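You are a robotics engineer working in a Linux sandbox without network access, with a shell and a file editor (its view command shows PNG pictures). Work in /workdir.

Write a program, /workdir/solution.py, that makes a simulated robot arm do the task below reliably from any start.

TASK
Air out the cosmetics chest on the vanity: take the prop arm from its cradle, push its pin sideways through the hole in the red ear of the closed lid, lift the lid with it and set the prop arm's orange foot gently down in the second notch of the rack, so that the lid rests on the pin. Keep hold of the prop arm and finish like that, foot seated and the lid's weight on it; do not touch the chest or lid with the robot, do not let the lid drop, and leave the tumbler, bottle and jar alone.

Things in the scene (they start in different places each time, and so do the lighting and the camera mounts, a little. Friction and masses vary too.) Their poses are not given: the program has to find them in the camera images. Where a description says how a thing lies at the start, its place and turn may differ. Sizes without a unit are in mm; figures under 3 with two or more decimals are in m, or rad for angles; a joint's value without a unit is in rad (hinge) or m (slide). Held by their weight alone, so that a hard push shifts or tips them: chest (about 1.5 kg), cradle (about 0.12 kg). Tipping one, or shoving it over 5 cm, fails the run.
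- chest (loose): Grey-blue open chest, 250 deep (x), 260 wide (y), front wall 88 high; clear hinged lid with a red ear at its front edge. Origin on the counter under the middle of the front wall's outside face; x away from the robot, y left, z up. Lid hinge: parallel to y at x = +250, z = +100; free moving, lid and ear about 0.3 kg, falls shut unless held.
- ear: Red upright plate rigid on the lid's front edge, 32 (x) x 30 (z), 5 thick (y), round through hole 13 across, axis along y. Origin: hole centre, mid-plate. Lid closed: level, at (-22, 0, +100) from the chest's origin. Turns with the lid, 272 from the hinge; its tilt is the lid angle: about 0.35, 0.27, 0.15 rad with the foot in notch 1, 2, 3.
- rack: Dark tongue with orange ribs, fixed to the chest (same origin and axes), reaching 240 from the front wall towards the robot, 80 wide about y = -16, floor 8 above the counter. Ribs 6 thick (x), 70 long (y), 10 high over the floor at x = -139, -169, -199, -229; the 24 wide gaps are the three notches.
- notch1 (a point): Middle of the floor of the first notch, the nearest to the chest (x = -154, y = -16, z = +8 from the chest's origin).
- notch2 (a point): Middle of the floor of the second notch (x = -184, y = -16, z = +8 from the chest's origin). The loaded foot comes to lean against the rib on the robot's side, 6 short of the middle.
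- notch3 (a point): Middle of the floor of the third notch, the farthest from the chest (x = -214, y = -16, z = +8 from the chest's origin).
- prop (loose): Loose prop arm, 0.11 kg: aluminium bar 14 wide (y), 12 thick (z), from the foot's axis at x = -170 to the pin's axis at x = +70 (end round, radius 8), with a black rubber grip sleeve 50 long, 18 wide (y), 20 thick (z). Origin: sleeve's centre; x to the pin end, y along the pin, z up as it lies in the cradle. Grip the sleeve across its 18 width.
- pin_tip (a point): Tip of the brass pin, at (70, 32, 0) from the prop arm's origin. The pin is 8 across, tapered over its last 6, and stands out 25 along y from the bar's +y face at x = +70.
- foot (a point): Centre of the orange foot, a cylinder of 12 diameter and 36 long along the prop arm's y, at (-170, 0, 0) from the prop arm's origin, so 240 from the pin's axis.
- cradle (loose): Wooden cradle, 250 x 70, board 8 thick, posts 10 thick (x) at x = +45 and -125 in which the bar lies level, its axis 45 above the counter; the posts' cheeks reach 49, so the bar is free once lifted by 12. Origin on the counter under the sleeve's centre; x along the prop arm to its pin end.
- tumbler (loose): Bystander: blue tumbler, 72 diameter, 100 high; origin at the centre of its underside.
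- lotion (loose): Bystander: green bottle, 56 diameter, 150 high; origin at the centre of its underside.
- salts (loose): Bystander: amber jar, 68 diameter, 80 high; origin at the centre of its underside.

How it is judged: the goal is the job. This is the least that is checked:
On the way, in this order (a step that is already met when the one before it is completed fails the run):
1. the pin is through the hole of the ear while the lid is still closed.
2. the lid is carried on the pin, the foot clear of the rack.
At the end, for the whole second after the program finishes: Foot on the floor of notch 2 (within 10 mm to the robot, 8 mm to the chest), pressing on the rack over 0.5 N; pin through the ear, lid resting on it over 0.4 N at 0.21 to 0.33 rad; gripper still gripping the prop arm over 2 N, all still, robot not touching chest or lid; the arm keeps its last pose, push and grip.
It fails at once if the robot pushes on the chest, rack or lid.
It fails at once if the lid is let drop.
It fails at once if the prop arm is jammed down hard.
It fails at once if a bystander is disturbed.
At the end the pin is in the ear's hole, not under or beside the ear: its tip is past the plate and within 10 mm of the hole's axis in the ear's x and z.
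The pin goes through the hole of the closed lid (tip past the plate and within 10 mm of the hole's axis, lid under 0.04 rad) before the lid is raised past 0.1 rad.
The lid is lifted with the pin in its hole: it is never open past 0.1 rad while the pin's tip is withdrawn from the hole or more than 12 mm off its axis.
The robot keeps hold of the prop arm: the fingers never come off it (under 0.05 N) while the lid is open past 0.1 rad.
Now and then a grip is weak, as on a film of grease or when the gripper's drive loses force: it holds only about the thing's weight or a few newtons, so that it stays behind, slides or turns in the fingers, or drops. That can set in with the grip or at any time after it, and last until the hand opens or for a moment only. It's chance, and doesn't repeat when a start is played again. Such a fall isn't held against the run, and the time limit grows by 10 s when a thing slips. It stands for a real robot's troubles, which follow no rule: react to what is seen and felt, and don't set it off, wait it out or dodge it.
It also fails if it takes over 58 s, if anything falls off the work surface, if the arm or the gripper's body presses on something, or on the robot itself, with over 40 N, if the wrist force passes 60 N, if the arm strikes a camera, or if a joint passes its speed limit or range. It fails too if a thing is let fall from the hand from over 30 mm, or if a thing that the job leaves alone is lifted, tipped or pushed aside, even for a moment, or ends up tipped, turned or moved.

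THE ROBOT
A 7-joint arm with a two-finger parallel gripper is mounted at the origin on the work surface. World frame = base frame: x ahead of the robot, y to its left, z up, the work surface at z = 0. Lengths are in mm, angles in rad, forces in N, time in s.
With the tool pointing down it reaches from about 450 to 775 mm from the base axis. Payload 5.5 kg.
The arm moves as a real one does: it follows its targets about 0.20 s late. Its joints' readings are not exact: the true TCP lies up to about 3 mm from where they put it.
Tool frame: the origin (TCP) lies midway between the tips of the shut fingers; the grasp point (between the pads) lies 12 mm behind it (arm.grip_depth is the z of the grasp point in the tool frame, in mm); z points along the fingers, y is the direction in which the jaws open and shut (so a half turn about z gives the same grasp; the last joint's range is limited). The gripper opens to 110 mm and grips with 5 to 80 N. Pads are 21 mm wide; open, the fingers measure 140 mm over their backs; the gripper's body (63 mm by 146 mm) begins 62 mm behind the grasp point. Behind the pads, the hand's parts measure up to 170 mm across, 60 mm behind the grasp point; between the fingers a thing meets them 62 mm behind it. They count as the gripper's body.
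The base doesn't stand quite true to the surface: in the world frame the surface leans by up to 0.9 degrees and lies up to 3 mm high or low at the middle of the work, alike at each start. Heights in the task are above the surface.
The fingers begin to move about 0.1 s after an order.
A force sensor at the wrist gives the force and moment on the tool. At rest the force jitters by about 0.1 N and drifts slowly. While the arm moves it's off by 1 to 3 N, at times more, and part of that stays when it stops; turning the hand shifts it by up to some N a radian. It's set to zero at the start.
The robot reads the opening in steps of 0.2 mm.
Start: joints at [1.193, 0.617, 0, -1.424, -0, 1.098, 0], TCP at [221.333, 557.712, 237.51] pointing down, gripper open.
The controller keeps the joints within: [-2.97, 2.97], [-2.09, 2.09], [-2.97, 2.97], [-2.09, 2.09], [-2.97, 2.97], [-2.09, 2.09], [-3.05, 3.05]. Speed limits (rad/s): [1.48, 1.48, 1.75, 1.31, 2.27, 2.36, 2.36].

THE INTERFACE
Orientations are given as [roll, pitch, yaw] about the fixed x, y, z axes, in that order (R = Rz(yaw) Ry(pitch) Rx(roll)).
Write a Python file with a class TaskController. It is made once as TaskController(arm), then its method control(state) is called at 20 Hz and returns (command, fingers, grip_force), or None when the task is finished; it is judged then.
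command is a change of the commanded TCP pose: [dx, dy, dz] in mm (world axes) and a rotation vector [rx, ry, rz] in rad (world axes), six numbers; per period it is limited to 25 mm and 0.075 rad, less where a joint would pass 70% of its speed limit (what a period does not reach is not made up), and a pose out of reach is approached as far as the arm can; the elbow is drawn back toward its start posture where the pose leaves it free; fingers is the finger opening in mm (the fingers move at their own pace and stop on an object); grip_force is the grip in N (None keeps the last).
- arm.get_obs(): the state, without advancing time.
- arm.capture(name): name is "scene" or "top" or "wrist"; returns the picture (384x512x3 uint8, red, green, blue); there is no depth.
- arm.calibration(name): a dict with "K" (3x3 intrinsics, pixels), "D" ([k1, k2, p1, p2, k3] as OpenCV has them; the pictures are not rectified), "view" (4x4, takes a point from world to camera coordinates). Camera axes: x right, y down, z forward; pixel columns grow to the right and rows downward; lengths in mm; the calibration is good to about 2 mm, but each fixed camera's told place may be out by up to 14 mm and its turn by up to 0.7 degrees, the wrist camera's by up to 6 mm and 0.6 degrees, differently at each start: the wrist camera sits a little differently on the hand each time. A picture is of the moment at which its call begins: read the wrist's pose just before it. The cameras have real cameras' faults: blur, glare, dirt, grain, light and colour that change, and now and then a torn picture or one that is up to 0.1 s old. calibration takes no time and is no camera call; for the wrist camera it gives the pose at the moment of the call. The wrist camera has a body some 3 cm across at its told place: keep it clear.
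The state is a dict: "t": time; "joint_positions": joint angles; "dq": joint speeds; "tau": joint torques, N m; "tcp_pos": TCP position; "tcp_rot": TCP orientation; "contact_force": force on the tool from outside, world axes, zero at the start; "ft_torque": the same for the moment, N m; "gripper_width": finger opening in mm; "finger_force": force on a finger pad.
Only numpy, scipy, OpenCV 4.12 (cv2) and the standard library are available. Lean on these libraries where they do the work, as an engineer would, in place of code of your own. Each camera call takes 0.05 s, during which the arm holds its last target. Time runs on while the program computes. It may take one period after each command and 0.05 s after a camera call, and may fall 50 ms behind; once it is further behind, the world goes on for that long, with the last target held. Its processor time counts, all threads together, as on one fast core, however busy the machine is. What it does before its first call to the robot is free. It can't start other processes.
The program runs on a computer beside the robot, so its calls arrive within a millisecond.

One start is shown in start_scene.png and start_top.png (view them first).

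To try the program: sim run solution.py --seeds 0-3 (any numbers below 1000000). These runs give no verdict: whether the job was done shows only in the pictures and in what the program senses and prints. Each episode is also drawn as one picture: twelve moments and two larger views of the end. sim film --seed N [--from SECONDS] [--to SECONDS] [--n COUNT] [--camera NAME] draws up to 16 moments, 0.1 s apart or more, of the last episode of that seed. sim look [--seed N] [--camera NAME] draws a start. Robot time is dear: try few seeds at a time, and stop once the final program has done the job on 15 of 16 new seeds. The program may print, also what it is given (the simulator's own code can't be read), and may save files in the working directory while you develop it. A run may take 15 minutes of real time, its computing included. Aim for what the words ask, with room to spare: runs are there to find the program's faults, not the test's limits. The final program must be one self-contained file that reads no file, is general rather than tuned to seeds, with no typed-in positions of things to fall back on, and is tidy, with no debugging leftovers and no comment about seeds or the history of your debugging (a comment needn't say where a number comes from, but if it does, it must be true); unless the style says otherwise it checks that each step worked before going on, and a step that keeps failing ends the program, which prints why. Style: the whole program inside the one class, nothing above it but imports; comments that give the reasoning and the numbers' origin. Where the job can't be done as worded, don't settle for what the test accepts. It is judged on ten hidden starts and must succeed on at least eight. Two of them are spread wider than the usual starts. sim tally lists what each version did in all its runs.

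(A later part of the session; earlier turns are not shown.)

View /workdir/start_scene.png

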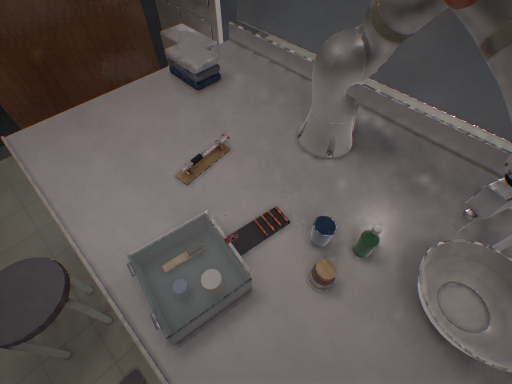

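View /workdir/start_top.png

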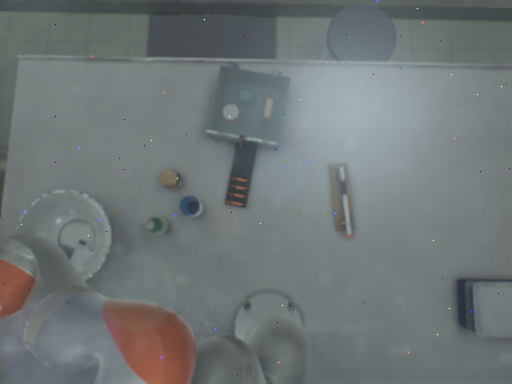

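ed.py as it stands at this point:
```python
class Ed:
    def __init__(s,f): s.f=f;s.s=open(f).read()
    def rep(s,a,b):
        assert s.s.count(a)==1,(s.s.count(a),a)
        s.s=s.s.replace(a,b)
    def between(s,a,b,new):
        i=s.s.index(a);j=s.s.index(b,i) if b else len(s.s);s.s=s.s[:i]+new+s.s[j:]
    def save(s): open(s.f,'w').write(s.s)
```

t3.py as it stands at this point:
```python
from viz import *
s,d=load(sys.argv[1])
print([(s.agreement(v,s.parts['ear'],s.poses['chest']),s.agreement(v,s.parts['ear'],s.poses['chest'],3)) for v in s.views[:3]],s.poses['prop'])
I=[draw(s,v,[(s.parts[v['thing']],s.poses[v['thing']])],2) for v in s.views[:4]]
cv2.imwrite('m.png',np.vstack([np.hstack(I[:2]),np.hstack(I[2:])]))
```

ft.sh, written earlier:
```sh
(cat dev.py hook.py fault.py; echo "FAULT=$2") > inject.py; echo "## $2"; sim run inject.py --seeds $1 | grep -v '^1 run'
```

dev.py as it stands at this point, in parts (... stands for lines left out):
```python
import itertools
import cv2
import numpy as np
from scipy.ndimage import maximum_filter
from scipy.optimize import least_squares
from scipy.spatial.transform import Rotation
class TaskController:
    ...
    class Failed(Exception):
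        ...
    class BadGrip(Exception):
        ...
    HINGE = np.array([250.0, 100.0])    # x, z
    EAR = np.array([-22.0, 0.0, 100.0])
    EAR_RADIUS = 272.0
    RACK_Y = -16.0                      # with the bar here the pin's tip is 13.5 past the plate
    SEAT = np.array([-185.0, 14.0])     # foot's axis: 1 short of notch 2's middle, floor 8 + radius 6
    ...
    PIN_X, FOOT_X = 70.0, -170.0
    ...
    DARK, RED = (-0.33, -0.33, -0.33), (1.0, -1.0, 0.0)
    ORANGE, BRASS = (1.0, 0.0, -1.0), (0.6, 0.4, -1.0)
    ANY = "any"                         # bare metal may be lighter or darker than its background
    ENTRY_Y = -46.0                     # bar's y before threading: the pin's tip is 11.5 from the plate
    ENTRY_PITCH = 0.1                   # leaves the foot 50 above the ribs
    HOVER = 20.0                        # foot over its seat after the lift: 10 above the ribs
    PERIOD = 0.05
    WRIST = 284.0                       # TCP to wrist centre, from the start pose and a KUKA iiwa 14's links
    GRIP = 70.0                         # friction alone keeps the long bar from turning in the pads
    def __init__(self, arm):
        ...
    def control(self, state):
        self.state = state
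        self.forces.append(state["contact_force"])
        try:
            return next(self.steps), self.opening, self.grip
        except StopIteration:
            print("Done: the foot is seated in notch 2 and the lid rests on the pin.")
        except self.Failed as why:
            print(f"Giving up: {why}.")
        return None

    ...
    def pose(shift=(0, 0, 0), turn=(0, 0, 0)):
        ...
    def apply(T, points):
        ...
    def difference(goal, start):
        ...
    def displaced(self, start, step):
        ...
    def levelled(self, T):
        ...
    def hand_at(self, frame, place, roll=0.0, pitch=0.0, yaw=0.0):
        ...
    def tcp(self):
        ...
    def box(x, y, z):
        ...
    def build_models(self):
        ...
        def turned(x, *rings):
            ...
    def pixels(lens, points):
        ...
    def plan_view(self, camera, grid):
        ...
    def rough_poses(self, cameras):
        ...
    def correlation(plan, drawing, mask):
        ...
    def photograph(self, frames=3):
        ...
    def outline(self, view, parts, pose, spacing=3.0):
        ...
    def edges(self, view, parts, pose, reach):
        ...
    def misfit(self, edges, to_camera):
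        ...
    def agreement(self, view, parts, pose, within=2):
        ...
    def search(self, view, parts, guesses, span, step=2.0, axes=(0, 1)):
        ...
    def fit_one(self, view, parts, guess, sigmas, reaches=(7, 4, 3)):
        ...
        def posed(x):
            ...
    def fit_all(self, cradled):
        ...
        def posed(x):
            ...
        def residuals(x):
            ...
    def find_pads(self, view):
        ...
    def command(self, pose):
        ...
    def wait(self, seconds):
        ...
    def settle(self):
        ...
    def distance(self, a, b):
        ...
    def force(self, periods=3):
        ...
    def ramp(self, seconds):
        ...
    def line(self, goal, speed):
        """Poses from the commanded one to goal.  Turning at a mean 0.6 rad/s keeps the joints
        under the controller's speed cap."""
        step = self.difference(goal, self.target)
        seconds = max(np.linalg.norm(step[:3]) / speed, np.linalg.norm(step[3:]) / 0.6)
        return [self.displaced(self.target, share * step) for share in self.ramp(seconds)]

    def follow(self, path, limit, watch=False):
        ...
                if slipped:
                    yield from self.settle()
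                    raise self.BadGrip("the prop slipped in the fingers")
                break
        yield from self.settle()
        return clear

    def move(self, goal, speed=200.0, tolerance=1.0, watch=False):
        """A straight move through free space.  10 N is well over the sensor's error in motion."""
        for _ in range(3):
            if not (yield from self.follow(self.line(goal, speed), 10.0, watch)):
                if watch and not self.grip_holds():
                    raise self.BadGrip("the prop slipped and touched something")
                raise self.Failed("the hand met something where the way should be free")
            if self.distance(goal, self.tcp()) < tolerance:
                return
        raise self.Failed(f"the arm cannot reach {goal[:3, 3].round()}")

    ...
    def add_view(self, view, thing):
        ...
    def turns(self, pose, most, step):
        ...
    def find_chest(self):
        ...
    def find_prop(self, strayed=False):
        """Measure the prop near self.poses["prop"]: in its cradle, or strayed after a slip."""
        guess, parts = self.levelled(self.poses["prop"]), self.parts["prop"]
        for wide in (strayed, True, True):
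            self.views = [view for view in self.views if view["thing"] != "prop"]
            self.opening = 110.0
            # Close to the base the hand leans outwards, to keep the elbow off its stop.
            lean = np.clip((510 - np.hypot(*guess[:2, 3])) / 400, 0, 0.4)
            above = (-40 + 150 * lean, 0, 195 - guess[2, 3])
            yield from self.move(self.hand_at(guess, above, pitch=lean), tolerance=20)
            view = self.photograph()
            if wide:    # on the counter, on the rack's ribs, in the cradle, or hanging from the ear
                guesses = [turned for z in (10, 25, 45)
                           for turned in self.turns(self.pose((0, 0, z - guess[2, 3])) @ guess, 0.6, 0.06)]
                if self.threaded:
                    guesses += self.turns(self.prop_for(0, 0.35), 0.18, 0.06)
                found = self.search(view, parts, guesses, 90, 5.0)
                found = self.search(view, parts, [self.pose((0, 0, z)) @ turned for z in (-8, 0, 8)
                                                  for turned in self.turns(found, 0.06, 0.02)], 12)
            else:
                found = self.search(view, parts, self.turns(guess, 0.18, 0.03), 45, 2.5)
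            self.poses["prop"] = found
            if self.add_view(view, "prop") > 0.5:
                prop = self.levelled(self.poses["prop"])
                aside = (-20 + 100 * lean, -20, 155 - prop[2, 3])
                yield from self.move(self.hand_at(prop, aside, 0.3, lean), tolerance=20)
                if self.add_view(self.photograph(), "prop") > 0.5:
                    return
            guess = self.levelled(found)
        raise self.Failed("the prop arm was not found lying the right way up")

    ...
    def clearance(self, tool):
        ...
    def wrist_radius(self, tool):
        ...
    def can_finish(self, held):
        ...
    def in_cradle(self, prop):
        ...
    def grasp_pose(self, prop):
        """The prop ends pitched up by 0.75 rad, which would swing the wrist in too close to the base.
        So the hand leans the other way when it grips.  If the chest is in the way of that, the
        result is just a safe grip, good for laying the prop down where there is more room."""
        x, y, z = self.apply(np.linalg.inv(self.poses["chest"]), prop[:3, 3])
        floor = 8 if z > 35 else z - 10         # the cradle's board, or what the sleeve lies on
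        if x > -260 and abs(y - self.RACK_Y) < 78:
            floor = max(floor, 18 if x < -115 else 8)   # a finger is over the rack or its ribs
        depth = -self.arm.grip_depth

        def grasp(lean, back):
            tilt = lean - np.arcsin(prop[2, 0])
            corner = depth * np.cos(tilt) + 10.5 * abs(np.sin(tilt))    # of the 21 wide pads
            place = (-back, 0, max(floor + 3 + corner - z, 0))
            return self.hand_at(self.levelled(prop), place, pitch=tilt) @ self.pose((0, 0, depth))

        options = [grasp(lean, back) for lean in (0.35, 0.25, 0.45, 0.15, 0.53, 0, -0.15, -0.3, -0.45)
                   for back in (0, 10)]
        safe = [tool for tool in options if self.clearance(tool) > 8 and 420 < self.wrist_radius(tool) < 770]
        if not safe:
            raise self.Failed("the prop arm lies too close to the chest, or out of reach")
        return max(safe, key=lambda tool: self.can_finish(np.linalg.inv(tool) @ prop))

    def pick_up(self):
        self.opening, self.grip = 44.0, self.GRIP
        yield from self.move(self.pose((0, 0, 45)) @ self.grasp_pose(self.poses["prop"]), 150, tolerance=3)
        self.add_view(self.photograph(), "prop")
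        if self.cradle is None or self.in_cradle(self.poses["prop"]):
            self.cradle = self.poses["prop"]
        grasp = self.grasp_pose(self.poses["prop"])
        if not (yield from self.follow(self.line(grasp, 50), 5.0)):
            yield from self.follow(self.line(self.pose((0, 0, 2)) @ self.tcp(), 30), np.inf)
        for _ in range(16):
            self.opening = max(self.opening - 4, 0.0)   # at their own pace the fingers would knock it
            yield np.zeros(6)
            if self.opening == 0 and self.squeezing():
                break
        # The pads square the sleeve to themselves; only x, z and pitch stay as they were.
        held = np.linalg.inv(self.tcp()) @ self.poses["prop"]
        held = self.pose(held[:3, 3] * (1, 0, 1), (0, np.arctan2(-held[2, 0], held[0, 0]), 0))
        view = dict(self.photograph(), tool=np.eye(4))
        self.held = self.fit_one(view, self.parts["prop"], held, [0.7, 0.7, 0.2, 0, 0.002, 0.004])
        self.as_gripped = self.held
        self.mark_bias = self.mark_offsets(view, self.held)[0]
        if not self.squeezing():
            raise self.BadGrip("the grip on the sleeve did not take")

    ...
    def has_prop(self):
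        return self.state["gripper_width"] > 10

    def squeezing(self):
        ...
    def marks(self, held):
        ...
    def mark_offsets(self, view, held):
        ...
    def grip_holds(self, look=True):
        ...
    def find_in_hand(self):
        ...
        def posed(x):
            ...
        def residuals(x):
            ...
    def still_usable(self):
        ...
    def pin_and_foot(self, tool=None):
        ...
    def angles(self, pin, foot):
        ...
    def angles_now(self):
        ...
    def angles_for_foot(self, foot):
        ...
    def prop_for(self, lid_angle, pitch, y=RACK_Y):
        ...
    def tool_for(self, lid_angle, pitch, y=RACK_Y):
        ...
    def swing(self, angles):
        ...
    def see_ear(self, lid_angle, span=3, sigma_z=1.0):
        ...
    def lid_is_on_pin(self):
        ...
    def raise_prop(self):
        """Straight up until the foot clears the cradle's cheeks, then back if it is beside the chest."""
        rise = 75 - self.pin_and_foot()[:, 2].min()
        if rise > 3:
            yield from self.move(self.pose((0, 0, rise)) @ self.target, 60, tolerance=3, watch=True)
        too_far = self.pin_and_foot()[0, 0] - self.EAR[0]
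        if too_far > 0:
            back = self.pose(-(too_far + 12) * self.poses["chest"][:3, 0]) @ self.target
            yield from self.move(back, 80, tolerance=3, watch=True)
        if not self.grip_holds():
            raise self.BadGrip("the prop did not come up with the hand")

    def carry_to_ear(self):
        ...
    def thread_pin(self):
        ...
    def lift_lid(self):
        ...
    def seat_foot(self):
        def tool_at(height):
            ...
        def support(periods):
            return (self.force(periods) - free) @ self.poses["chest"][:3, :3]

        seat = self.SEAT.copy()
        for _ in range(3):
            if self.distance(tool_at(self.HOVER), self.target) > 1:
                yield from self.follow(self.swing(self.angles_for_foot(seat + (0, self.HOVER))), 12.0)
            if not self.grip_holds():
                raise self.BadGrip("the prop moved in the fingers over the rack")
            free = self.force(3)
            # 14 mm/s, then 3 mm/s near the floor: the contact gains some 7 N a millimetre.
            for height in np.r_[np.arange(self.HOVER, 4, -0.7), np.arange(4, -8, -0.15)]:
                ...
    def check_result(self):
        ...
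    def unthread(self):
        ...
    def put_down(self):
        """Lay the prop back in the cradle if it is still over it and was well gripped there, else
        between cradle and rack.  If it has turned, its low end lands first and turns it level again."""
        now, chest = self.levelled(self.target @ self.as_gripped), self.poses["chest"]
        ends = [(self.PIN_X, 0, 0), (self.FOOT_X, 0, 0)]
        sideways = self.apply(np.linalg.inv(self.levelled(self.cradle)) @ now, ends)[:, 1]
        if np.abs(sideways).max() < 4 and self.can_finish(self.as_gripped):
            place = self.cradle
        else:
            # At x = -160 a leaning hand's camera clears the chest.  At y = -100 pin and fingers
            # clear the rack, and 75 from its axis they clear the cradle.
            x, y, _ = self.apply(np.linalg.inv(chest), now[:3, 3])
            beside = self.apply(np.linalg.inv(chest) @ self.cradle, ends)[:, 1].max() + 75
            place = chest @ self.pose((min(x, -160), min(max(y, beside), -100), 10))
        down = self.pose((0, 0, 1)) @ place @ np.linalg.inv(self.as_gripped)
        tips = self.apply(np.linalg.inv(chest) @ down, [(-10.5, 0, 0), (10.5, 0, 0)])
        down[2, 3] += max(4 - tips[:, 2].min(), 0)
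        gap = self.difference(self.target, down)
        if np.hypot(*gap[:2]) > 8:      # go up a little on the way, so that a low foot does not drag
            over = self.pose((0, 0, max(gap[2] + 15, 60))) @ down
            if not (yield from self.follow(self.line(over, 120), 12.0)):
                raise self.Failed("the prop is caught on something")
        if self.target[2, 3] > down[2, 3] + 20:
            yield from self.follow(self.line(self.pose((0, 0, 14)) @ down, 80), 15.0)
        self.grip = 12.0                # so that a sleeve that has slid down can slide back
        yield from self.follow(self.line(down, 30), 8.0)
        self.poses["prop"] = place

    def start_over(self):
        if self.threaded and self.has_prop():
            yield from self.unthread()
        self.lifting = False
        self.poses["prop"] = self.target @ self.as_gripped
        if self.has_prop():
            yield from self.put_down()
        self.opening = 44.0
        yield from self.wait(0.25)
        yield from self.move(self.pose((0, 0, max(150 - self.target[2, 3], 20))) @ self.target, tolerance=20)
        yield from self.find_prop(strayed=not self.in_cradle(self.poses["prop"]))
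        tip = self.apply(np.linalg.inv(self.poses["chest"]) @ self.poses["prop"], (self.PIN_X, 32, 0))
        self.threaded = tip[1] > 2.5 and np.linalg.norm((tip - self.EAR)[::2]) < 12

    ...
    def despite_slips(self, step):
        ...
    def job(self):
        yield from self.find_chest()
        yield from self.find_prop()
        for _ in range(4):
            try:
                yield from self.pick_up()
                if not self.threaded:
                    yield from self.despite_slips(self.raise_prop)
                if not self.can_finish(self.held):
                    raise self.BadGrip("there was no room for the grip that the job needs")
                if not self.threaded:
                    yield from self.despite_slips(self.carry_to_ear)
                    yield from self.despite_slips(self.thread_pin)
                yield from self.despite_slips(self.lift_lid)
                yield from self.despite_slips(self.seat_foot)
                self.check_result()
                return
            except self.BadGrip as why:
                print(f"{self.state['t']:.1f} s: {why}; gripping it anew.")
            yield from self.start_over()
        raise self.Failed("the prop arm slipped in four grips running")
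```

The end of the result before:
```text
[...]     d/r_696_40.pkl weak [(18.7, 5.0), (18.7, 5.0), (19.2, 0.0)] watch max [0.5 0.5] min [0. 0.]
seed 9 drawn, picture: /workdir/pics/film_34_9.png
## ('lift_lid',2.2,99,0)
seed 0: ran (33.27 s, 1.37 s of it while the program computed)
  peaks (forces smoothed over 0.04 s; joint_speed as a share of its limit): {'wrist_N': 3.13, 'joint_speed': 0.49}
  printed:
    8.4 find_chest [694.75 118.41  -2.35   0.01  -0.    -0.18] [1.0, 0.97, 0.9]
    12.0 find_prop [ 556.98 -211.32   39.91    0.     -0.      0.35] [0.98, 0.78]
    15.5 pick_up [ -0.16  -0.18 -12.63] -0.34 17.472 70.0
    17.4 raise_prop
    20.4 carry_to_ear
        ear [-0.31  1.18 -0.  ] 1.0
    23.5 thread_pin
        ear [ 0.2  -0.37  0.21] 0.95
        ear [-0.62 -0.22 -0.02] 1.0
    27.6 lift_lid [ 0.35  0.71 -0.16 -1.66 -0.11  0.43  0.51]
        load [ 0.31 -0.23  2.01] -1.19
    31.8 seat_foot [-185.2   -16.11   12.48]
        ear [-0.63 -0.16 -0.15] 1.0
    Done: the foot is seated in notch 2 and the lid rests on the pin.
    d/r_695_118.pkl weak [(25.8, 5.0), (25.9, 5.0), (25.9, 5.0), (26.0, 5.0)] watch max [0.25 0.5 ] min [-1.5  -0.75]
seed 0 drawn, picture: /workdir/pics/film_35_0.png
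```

```bash
cd /workdir; python3 - <<'E'
from ed import Ed
e=Ed('dev.py')
e.between('''        x, y, z = self.apply(np.linalg.inv(self.poses["chest"]), prop[:3, 3])''','        options = [grasp','''        level, depth = self.levelled(prop), -self.arm.grip_depth
        to_chest = np.linalg.inv(self.poses["chest"]) @ level
        height = to_chest[2, 3]

        def grasp(lean, back, up):
            # The fingertips stay 3 above the cradle's board or whatever the sleeve lies on, and
            # above any part of the rack that is under the fingers (15 thick, 24 apart).
            x, y, _ = self.apply(to_chest, self.box((-12 - back, 15 - back), (-28, 0, 28), (0,))).T
            aside = np.abs(y - self.RACK_Y)
            floor = max(8 if height > 35 else height - 10, 8 * ((x > -240) & (aside < 40)).any(),
                        18 * ((x > -232) & (x < -136) & (aside < 35)).any())
            tilt = lean - np.arcsin(prop[2, 0])
            corner = depth * np.cos(tilt) + 10.5 * abs(np.sin(tilt))    # of the 21 wide pads
            place = (-back, 0, max(floor + 3 + corner - height, up))
            return self.hand_at(level, place, pitch=tilt) @ self.pose((0, 0, depth))

''')
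e.between("                   for back, up in","        return max(safe",'''                   for back, up in ((0, 0), (10, 0), (10, 7), (-10, 0))]
        safe = [tool for tool in options if self.clearance(tool) > 7 and 425 < self.wrist_radius(tool) < 770
                and tool[2, 3] < prop[2, 3] + 5]
        if not safe:
            raise self.Failed("the prop arm lies too close to the chest or the ribs, or out of reach")
''')
e.rep("        self.opening = 30.0\n",'        self.opening = 30.0 if self.in_cradle(self.poses["prop"]) else 24.0\n')
e.save()
E
bash ft.sh 9 "('carry_to_ear',1.6,.4,24)"; bash ft.sh 7 "('carry_to_ear',2.0,.35,18.0)"; bash ft.sh 3 "('thread_pin',.3,.4,24)"; bash ft.sh 1 "('lift_lid',2.2,.4,17.99)"
```

```text
## ('carry_to_ear',1.6,.4,24)
seed 9: stopped at 58.00 s: out of time (58.0 s, 2.61 s of it while the program computed)
  peaks (forces smoothed over 0.04 s; joint_speed as a share of its limit): {'wrist_N': 15.72, 'joint_speed': 0.65}
  printed:
    8.8 find_chest [695.88  40.12  -3.25   0.     0.     0.1 ] [1.0, 0.95, 1.0]
    12.5 find_prop [ 442.53 -286.47   39.25    0.     -0.      0.19] [0.97, 0.76]
    16.0 pick_up [  0.15   0.   -12.58] -0.34 17.472 70.0
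    17.1 raise_prop
    19.4 s: the prop slipped in the fingers; gripping it anew.
    23.5 find_prop [546.15 -59.49   7.93   0.01  -0.03   0.38] [0.96, 0.84]
    26.8 pick_up [-5.   -0.29  1.91] -0.34 16.848 70.0
    28.6 raise_prop
    28.6 s: there was no room for the grip that the job needs; gripping it anew.
    31.9 put_down
    35.9 find_prop [546.23 -75.61   7.03   0.    -0.03   0.09] [0.96, 0.84]
    39.2 pick_up [-2.69 -0.4  -4.75] -0.34 17.316 70.0
        held 0.04 0.93
    40.1 s: the prop slipped in the fingers; gripping it anew.
    41.0 put_down
    44.9 find_prop [546.4  -75.74   7.02   0.    -0.03   0.09] [0.96, 0.9]
    48.3 pick_up [-2.7  -0.41 -4.76] -0.34 17.316 70.0
    50.1 raise_prop
    51.4 carry_to_ear
        ear [-0.18  0.99 -0.  ] 1.0
    54.5 thread_pin
        ear [ 0.31 -0.76  0.18] 0.95
seed 9 drawn, picture: /workdir/pics/film_36_9.png
## ('carry_to_ear',2.0,.35,18.0)
seed 7: ran (56.32 s, 2.37 s of it while the program computed)
  peaks (forces smoothed over 0.04 s; joint_speed as a share of its limit): {'wrist_N': 5.88, 'joint_speed': 0.59}
  printed:
    8.1 find_chest [607.07 169.98  -2.28   0.01  -0.    -0.1 ] [0.99, 0.99, 0.89]
    12.0 find_prop [ 508.87 -255.17   40.22    0.     -0.      0.18] [0.95, 0.81]
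    15.5 pick_up [ -0.19  -0.19 -12.86] -0.34 17.472 70.0
    17.7 raise_prop
    20.4 s: the prop slipped in the fingers; gripping it anew.
    24.3 find_prop [499.22   5.8    7.67   0.01  -0.03   0.17] [0.96, 0.79]
    27.7 pick_up [ 9.19 -0.24 -4.86] -0.15 17.316 70.0
    29.5 raise_prop
    29.5 s: there was no room for the grip that the job needs; gripping it anew.
    33.0 put_down
    36.7 find_prop [430.62  12.51   7.16   0.01  -0.03  -0.11] [0.99, 0.77]
    40.0 pick_up [-2.95 -0.38 -4.82] -0.34 17.316 70.0
    41.9 raise_prop
    43.6 carry_to_ear
        ear [0.26 0.22 0.  ] 0.99
    46.7 thread_pin
        ear [ 0.16 -0.46 -0.01] 0.98
        ear [-0.79  0.15 -0.07] 1.0
    50.7 lift_lid [ 0.53  0.57 -0.21 -1.9  -0.16  0.34  0.61]
        load [ 0.51 -0.13  2.43] -0.85
    54.9 seat_foot [-185.09  -16.08   12.95]
        ear [-0.91  0.07  0.11] 1.0
    Done: the foot is seated in notch 2 and the lid rests on the pin.
    d/r_607_170.pkl weak [(19.8, 5.0), (19.9, 5.0), (19.9, 3.1), (20.0, 0.1)] watch max [0.25 0.75] min [-0.5  0. ]
seed 7 drawn, picture: /workdir/pics/film_37_7.png
## ('thread_pin',.3,.4,24)
seed 3: ran (30.89 s, 2.49 s of it while the program computed)
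  peaks (forces smoothed over 0.04 s; joint_speed as a share of its limit): {'wrist_N': 2.46, 'joint_speed': 0.65}
  printed:
    9.0 find_chest [688.41 -37.43  -3.33   0.     0.     0.02] [1.0, 1.0, 0.92]
    12.1 find_prop [ 521.46 -245.38   40.71    0.      0.     -0.3 ] [0.97, 0.78]
    15.6 pick_up [ -0.03  -0.19 -12.67] -0.34 17.472 70.0
    16.8 raise_prop
    18.7 carry_to_ear
        ear [ 0.29  0.87 -0.  ] 0.99
        held -0.05 inf
    19.5 s: the prop slipped in the fingers; gripping it anew.
    23.4 put_down
    Giving up: the prop arm was not found lying the right way up.
    d/r_688_-37.pkl weak [(19.1, 5.0), (19.2, 5.0)] watch max [0.75 0.75] min [0.   0.25]
seed 3 drawn, picture: /workdir/pics/film_38_3.png
## ('lift_lid',2.2,.4,17.99)
seed 1: ran (33.53 s, 1.28 s of it while the program computed)
  peaks (forces smoothed over 0.04 s; joint_speed as a share of its limit): {'wrist_N': 4.08, 'joint_speed': 0.62}
  printed:
    8.2 find_chest [692.01 156.3   -2.4   -0.     0.     0.16] [0.99, 0.96, 0.93]
    11.9 find_prop [ 554.61 -237.85   40.51    0.     -0.      0.3 ] [0.92, 0.88]
    15.3 pick_up [ -0.31   0.14 -12.61] -0.34 17.472 70.0
    16.5 raise_prop
    19.7 carry_to_ear
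        ear [0.05 1.93 0.  ] 0.99
    22.9 thread_pin
        ear [-0.34 -0.37  0.12] 0.89
        held 0.04 0.73
    26.3 s: the prop slipped in the fingers; it is still usable, going on.
        ear [-1.61 -0.29 -0.43] 0.96
    28.1 lift_lid [ 0.23  0.69 -0.02 -1.69 -0.01  0.35  0.06]
        load [ 0.32 -0.17  3.01] -0.54
    32.1 seat_foot [-185.22  -16.16   13.24]
        ear [-1.43 -0.19 -0.29] 0.96
    Done: the foot is seated in notch 2 and the lid rests on the pin.
    d/r_692_158.pkl weak [(25.2, 5.0), (25.2, 5.0), (25.3, 3.2), (25.3, 1.8)] watch max [0.25 1.  ] min [-3.   -2.75]
seed 1 drawn, picture: /workdir/pics/film_39_1.png
```

```bash
cd /workdir; python3 t3.py d/r_688_-37.pkl; python3 -c "
import cv2;cv2.imwrite('m.png',cv2.imread('m.png')[768:,1024:])"
```

View /workdir/m.png

```text
[(np.float64(1.0), np.float64(1.0)), (np.float64(1.0), np.float64(1.0)), (np.float64(0.9487179487179487), np.float64(1.0))] [[  0.97   0.26  -0.04 580.77]
 [ -0.26   0.97   0.02 -94.07]
 [  0.05  -0.01   1.    38.14]
 [  0.     0.     0.     1.  ]]
```

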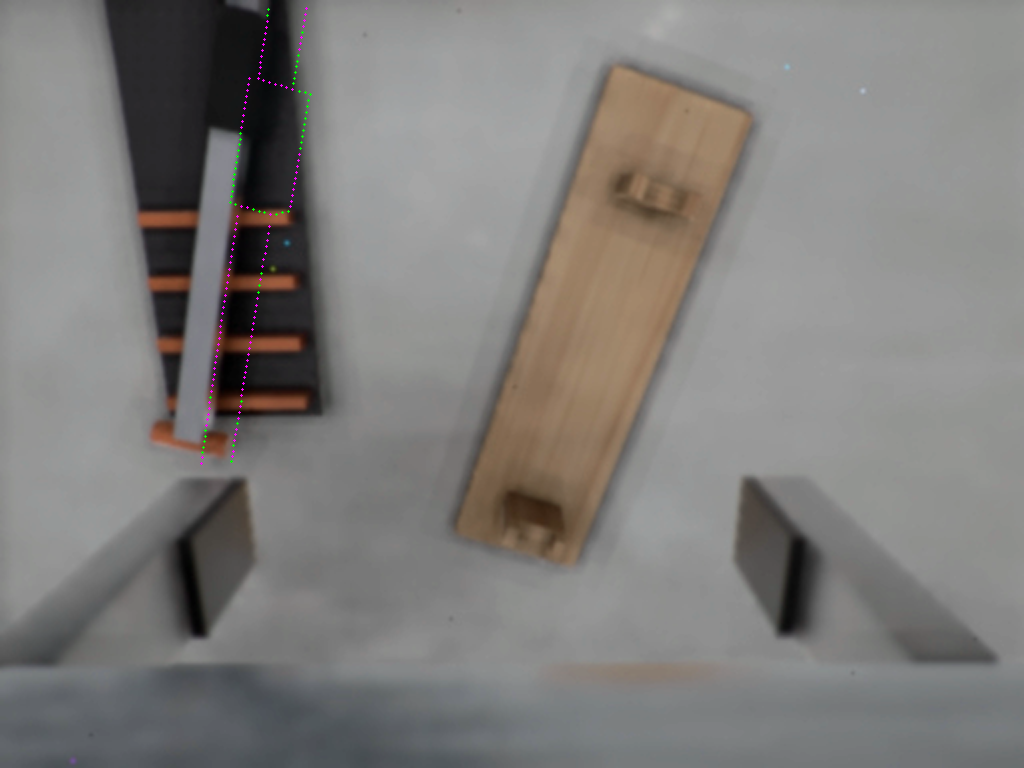

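```bash
cd /workdir; python3 - <<'E'
from ed import Ed
e=Ed('dev.py')
e.rep('''        self.forces.append(state["contact_force"])
''','''        self.forces.append(state["contact_force"])
        if self.as_gripped is not None and self.has_prop():
            self.poses["prop"] = self.tcp() @ self.as_gripped   # where to look for it if it falls
''')
e.rep('return self.state["gripper_width"] > 10','return self.opening == 0 and 10 < self.state["gripper_width"] < 22')
e.rep("        self.poses[\"prop\"] = place\n","")
e.rep('''        self.opening, self.grip = 44.0, self.GRIP
''','''        self.opening, self.grip, self.as_gripped = 44.0, self.GRIP, None
''')
e.between('''        self.poses["prop"] = self.target @ self.as_gripped''','''        last = self''','''        if self.has_prop():
            yield from self.put_down()
        dropped = not self.has_prop()
        self.opening = 36.0
        yield from self.wait(0.2)
        yield from self.move(self.pose((0, 0, max(110 - self.target[2, 3], 30))) @ self.target, tolerance=20)
''')
e.rep("(-40 + 150 * lean, 0, 195 - guess[2, 3])","(-40 + 150 * lean, 0, (220 if wide else 185) - guess[2, 3])")
e.rep("speed=200.0","speed=240.0")
e.rep("np.linalg.norm(step[3:]) / 0.6","np.linalg.norm(step[3:]) / 0.7")
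e.rep("mean 0.6 rad/s","mean 0.7 rad/s")
e.rep("@ self.target, 60, tolerance=3","@ self.target, 75, tolerance=3")
e.rep("np.arange(self.HOVER, 4, -0.7), np.arange(4, -8, -0.15)","np.arange(self.HOVER, 2.5, -0.7), np.arange(2.5, -8, -0.15)")
e.rep('raise self.Failed("the prop arm slipped in four grips running")','raise self.Failed("four grips running did not hold")')
e.rep('''        for _ in range(4):
            try:
                yield from self.pick_up()''','''        for attempt in range(4):
            if attempt:
                yield from self.start_over()
            try:
                yield from self.pick_up()''')
e.rep('''gripping it anew.")
            yield from self.start_over()
''','''it has to be gripped anew.")
''')
e.save()
E
bash ft.sh 3 "('thread_pin',.3,.4,24)"; bash ft.sh 2 "('lift_lid',0,.4,24)"; cat dev.py hook.py > probe.py; sim run probe.py --seeds 10-15 | grep -v -e '^  printed' -e drawn
```

```text
## ('thread_pin',.3,.4,24)
seed 3: ran (60.53 s, 3.33 s of it while the program computed)
  peaks (forces smoothed over 0.04 s; joint_speed as a share of its limit): {'wrist_N': 23.84, 'joint_speed': 0.61}
  printed:
    8.3 find_chest [688.48 -37.53  -3.27   0.     0.     0.03] [1.0, 1.0, 0.9]
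    11.2 find_prop [ 521.54 -245.43   40.49    0.     -0.     -0.3 ] [0.99, 0.75]
    14.6 pick_up [  0.02  -0.23 -12.68] -0.34 17.472 70.0
    15.7 raise_prop
    17.7 carry_to_ear
        ear [ 0.28  1.08 -0.  ] 0.99
    18.4 s: the prop slipped in the fingers; it has to be gripped anew.
    28.5 find_prop [611.23 -69.68  32.18   0.01  -0.01  -0.26] [0.71, 0.73]
    31.9 pick_up [-9.42 -0.45 -5.09] 0.15 17.316 70.0
    33.4 s: the prop slipped in the fingers; it is still usable, going on.
    34.9 raise_prop
    34.9 s: there was no room for the grip that the job needs; it has to be gripped anew.
    38.7 put_down
    42.1 find_prop [ 530.09 -142.33    6.77    0.     -0.03    0.02] [0.97, 0.81]
    45.5 pick_up [-2.66 -0.42 -4.71] -0.34 17.316 70.0
    47.1 raise_prop
    48.3 carry_to_ear
        ear [ 0.07  0.88 -0.  ] 1.0
    51.4 thread_pin
        ear [-0.04 -0.71  0.21] 0.95
        ear [-0.63  0.08 -0.15] 0.92
    55.5 lift_lid [-0.15  0.66  0.06 -1.73  0.04  0.38 -0.18]
        load [ 0.92 -0.04  2.31] -0.3
    59.1 seat_foot [-185.05  -15.99   13.57]
        ear [-0.58  0.34 -0.13] 0.96
    Done: the foot is seated in notch 2 and the lid rests on the pin.
    d/r_689_-36.pkl weak [(18.1, 5.0), (18.1, 5.0), (32.9, 14.2), (32.9, 9.7)] watch max [1.75 1.25] min [ 0. -2.]
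seed 3 drawn, picture: /workdir/pics/film_40_3.png
## ('lift_lid',0,.4,24)
seed 2: ran (41.23 s, 3.33 s of it while the program computed)
  peaks (forces smoothed over 0.04 s; joint_speed as a share of its limit): {'wrist_N': 8.85, 'joint_speed': 0.65}
  printed:
    8.0 find_chest [683.08  -3.7   -3.07   0.    -0.    -0.15] [0.99, 0.98, 0.98]
    11.2 find_prop [ 592.48 -213.3    40.61    0.     -0.      0.15] [0.94, 0.75]
    14.5 pick_up [ -0.03  -0.03 -12.63] -0.34 17.472 70.0
        held -0.15 5.08
    16.5 s: the prop slipped in the fingers; it has to be gripped anew.
    20.2 put_down
    23.7 find_prop [ 508.87 -112.72    6.93    0.     -0.03   -0.22] [0.94, 0.88]
    27.0 pick_up [-2.92 -0.07 -4.83] -0.34 17.316 70.0
    28.6 raise_prop
    30.1 carry_to_ear
        ear [ 0.07  0.95 -0.  ] 1.0
    33.2 thread_pin
    34.0 s: the prop slipped in the fingers; it has to be gripped anew.
    Giving up: the prop arm was not found lying the right way up.
    d/r_683_-3.pkl weak [(14.7, 50.3), (14.7, 50.3), (14.8, 50.3), (14.8, 50.3)] watch max [4.75 3.5 ] min [0.75 0.25]
seed 2 drawn, picture: /workdir/pics/film_41_2.png
seed 10: ran (31.03 s, 1.18 s of it while the program computed)
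  peaks (forces smoothed over 0.04 s; joint_speed as a share of its limit): {'wrist_N': 3.15, 'joint_speed': 0.64}
    8.0 find_chest [700.36 -47.43  -3.36   0.    -0.    -0.13] [1.0, 1.0, 0.97]
    11.3 find_prop [ 518.59 -354.32   38.94    0.     -0.      0.28] [0.93, 0.8]
    14.7 pick_up [  0.22  -0.08 -12.66] -0.34 17.472 70.0
    15.8 raise_prop
    18.7 carry_to_ear
        ear [ 0.03  1.34 -0.  ] 0.99
    21.9 thread_pin
        ear [ 0.   -0.5   0.13] 0.98
        ear [-0.67 -0.05  0.32] 0.98
    25.9 lift_lid [-0.07  0.69 -0.02 -1.69 -0.01  0.39  0.05]
        load [ 0.79 -0.2   2.64] -0.63
    29.6 seat_foot [-185.1   -16.06   13.14]
        ear [-0.56  0.08  0.32] 0.98
    Done: the foot is seated in notch 2 and the lid rests on the pin.
    d/r_700_-46.pkl weak [] watch max [0.25 1.25] min [-0.25 -0.5 ]
seed 11: ran (33.9 s, 1.25 s of it while the program computed)
  peaks (forces smoothed over 0.04 s; joint_speed as a share of its limit): {'wrist_N': 2.83, 'joint_speed': 0.55}
    7.2 find_chest [635.57 136.1   -2.41   0.    -0.    -0.17] [0.99, 0.98, 0.84]
    11.0 find_prop [ 555.18 -347.56   39.85    0.01   -0.     -0.31] [0.96, 0.75]
    14.3 pick_up [ -0.1   -0.34 -12.47] -0.34 17.472 70.0
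    17.4 raise_prop
    21.5 carry_to_ear
        ear [-0.2   0.99 -0.  ] 1.0
    24.6 thread_pin
        ear [-0.04 -0.44  0.04] 0.98
        ear [-0.55 -0.04  0.06] 1.0
    28.6 lift_lid [ 0.45  0.63 -0.2  -1.83 -0.15  0.36  0.61]
        load [ 1.13 -0.16  2.53] -1.02
    32.5 seat_foot [-185.06  -16.05   12.79]
        ear [-0.5  -0.01 -0.06] 0.98
    Done: the foot is seated in notch 2 and the lid rests on the pin.
    d/r_636_136.pkl weak [] watch max [0.75 1.25] min [0. 0.]
seed 12: ran (31.49 s, 1.34 s of it while the program computed)
  peaks (forces smoothed over 0.04 s; joint_speed as a share of its limit): {'wrist_N': 3.41, 'joint_speed': 0.53}
    7.7 find_chest [698.55  91.77  -2.33   0.     0.    -0.11] [1.0, 1.0, 0.99]
    10.9 find_prop [ 582.26 -247.47   40.9     0.      0.      0.01] [0.99, 0.87]
    14.3 pick_up [  0.18   0.11 -12.54] -0.34 17.472 70.0
    16.3 raise_prop
    19.3 carry_to_ear
        ear [-0.3   1.73  0.  ] 1.0
    22.4 thread_pin
        ear [ 0.   -0.8   0.28] 0.97
        ear [-1.02 -0.36 -0.17] 1.0
    26.5 lift_lid [ 0.25  0.7  -0.11 -1.67 -0.08  0.41  0.36]
        load [ 0.68 -0.02  2.69] -0.31
    30.0 seat_foot [-185.21  -16.08   13.51]
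        ear [-1.02 -0.39  0.25] 1.0
    Done: the foot is seated in notch 2 and the lid rests on the pin.
    d/r_699_93.pkl weak [] watch max [0.25 1.  ] min [-0.5 -0.5]
seed 13: ran (48.43 s, 2.08 s of it while the program computed)
  peaks (forces smoothed over 0.04 s; joint_speed as a share of its limit): {'wrist_N': 3.27, 'joint_speed': 0.66}
    8.1 find_chest [667.18 -15.78  -3.26   0.     0.    -0.08] [1.0, 1.0, 0.98]
    11.4 find_prop [ 475.13 -360.57   40.11    0.     -0.     -0.26] [0.93, 0.86]
    14.8 pick_up [  0.09   0.07 -12.52] -0.34 17.472 70.0
        held -0.0 0.0
    15.2 s: the prop slipped in the fingers; it has to be gripped anew.
    16.1 put_down
    20.3 find_prop [ 475.28 -360.42   39.86    0.      0.     -0.26] [0.93, 0.87]
    23.6 pick_up [ -0.03   0.15 -12.45] -0.34 17.472 70.0
        held 0.01 0.17
    24.1 s: the prop slipped in the fingers; it has to be gripped anew.
    24.9 put_down
    29.1 find_prop [ 475.32 -360.56   40.03    0.     -0.     -0.26] [0.95, 0.87]
    32.5 pick_up [ -0.05   0.08 -12.48] -0.34 17.472 70.0
    33.6 raise_prop
    36.7 carry_to_ear
        ear [-0.36  1.82  0.  ] 1.0
    39.9 thread_pin
        ear [ 0.32 -0.83  0.35] 0.94
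        ear [-0.73 -0.47 -0.19] 1.0
    43.9 lift_lid [-0.02  0.63 -0.02 -1.8  -0.02  0.33  0.07]
        load [ 1.42 -0.27  1.84] -0.1
    47.0 seat_foot [-185.06  -15.95   13.89]
        ear [-0.78 -0.24  0.14] 1.0
    Done: the foot is seated in notch 2 and the lid rests on the pin.
    d/r_667_-14.pkl weak [(15.0, 32.6), (15.0, 32.6), (15.1, 32.6), (15.1, 32.6)] watch max [0.5 1. ] min [-0.5  -0.25]
seed 14: ran (32.09 s, 1.29 s of it while the program computed)
  peaks (forces smoothed over 0.04 s; joint_speed as a share of its limit): {'wrist_N': 2.95, 'joint_speed': 0.65}
    7.6 find_chest [633.89  85.96  -3.08   0.     0.     0.13] [1.0, 0.98, 0.99]
    11.7 find_prop [ 610.39 -204.74   39.8     0.      0.      0.62] [0.95, 0.9]
    15.0 pick_up [ -0.     0.21 -12.54] -0.34 17.472 70.0
    17.0 raise_prop
    19.5 carry_to_ear
        ear [0.01 1.34 0.  ] 1.0
    22.7 thread_pin
        ear [-0.29 -0.02  0.15] 0.9
        ear [-0.36  0.16  0.14] 1.0
    26.7 lift_lid [ 0.1   0.59  0.01 -1.88  0.02  0.3  -0.05]
        load [ 0.85 -0.29  2.78] -1.35
    30.6 seat_foot [-185.    -16.08   12.48]
        ear [-0.38  0.4   0.25] 0.98
    Done: the foot is seated in notch 2 and the lid rests on the pin.
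    d/r_633_86.pkl weak [] watch max [0.25 0.75] min [-0.5 -0.5]
seed 15: ran (33.06 s, 1.36 s of it while the program computed)
  peaks (forces smoothed over 0.04 s; joint_speed as a share of its limit): {'wrist_N': 3.24, 'joint_speed': 0.63}
    7.7 find_chest [627.15  62.99  -2.77   0.     0.    -0.17] [0.85, 1.0, 0.83]
    11.3 find_prop [ 517.94 -371.26   39.69    0.01    0.      0.06] [0.9, 0.89]
    14.7 pick_up [ -0.76   0.03 -12.82] -0.34 17.472 70.0
    17.2 raise_prop
    20.9 carry_to_ear
        ear [ 0.96  1.13 -0.  ] 0.99
    24.1 thread_pin
        ear [-0.23 -0.05  0.4 ] 0.97
        ear [-1.18  0.37 -0.04] 1.0
    28.1 lift_lid [ 0.27  0.59 -0.15 -1.9  -0.1   0.31  0.41]
        load [0.8  0.08 1.78] -1.53
    31.6 seat_foot [-185.21  -16.13   12.4 ]
        ear [-1.28  0.32  0.57] 1.0
    Done: the foot is seated in notch 2 and the lid rests on the pin.
    d/r_628_63.pkl weak [] watch max [0.5  1.25] min [-0.75 -1.75]
6 run
```

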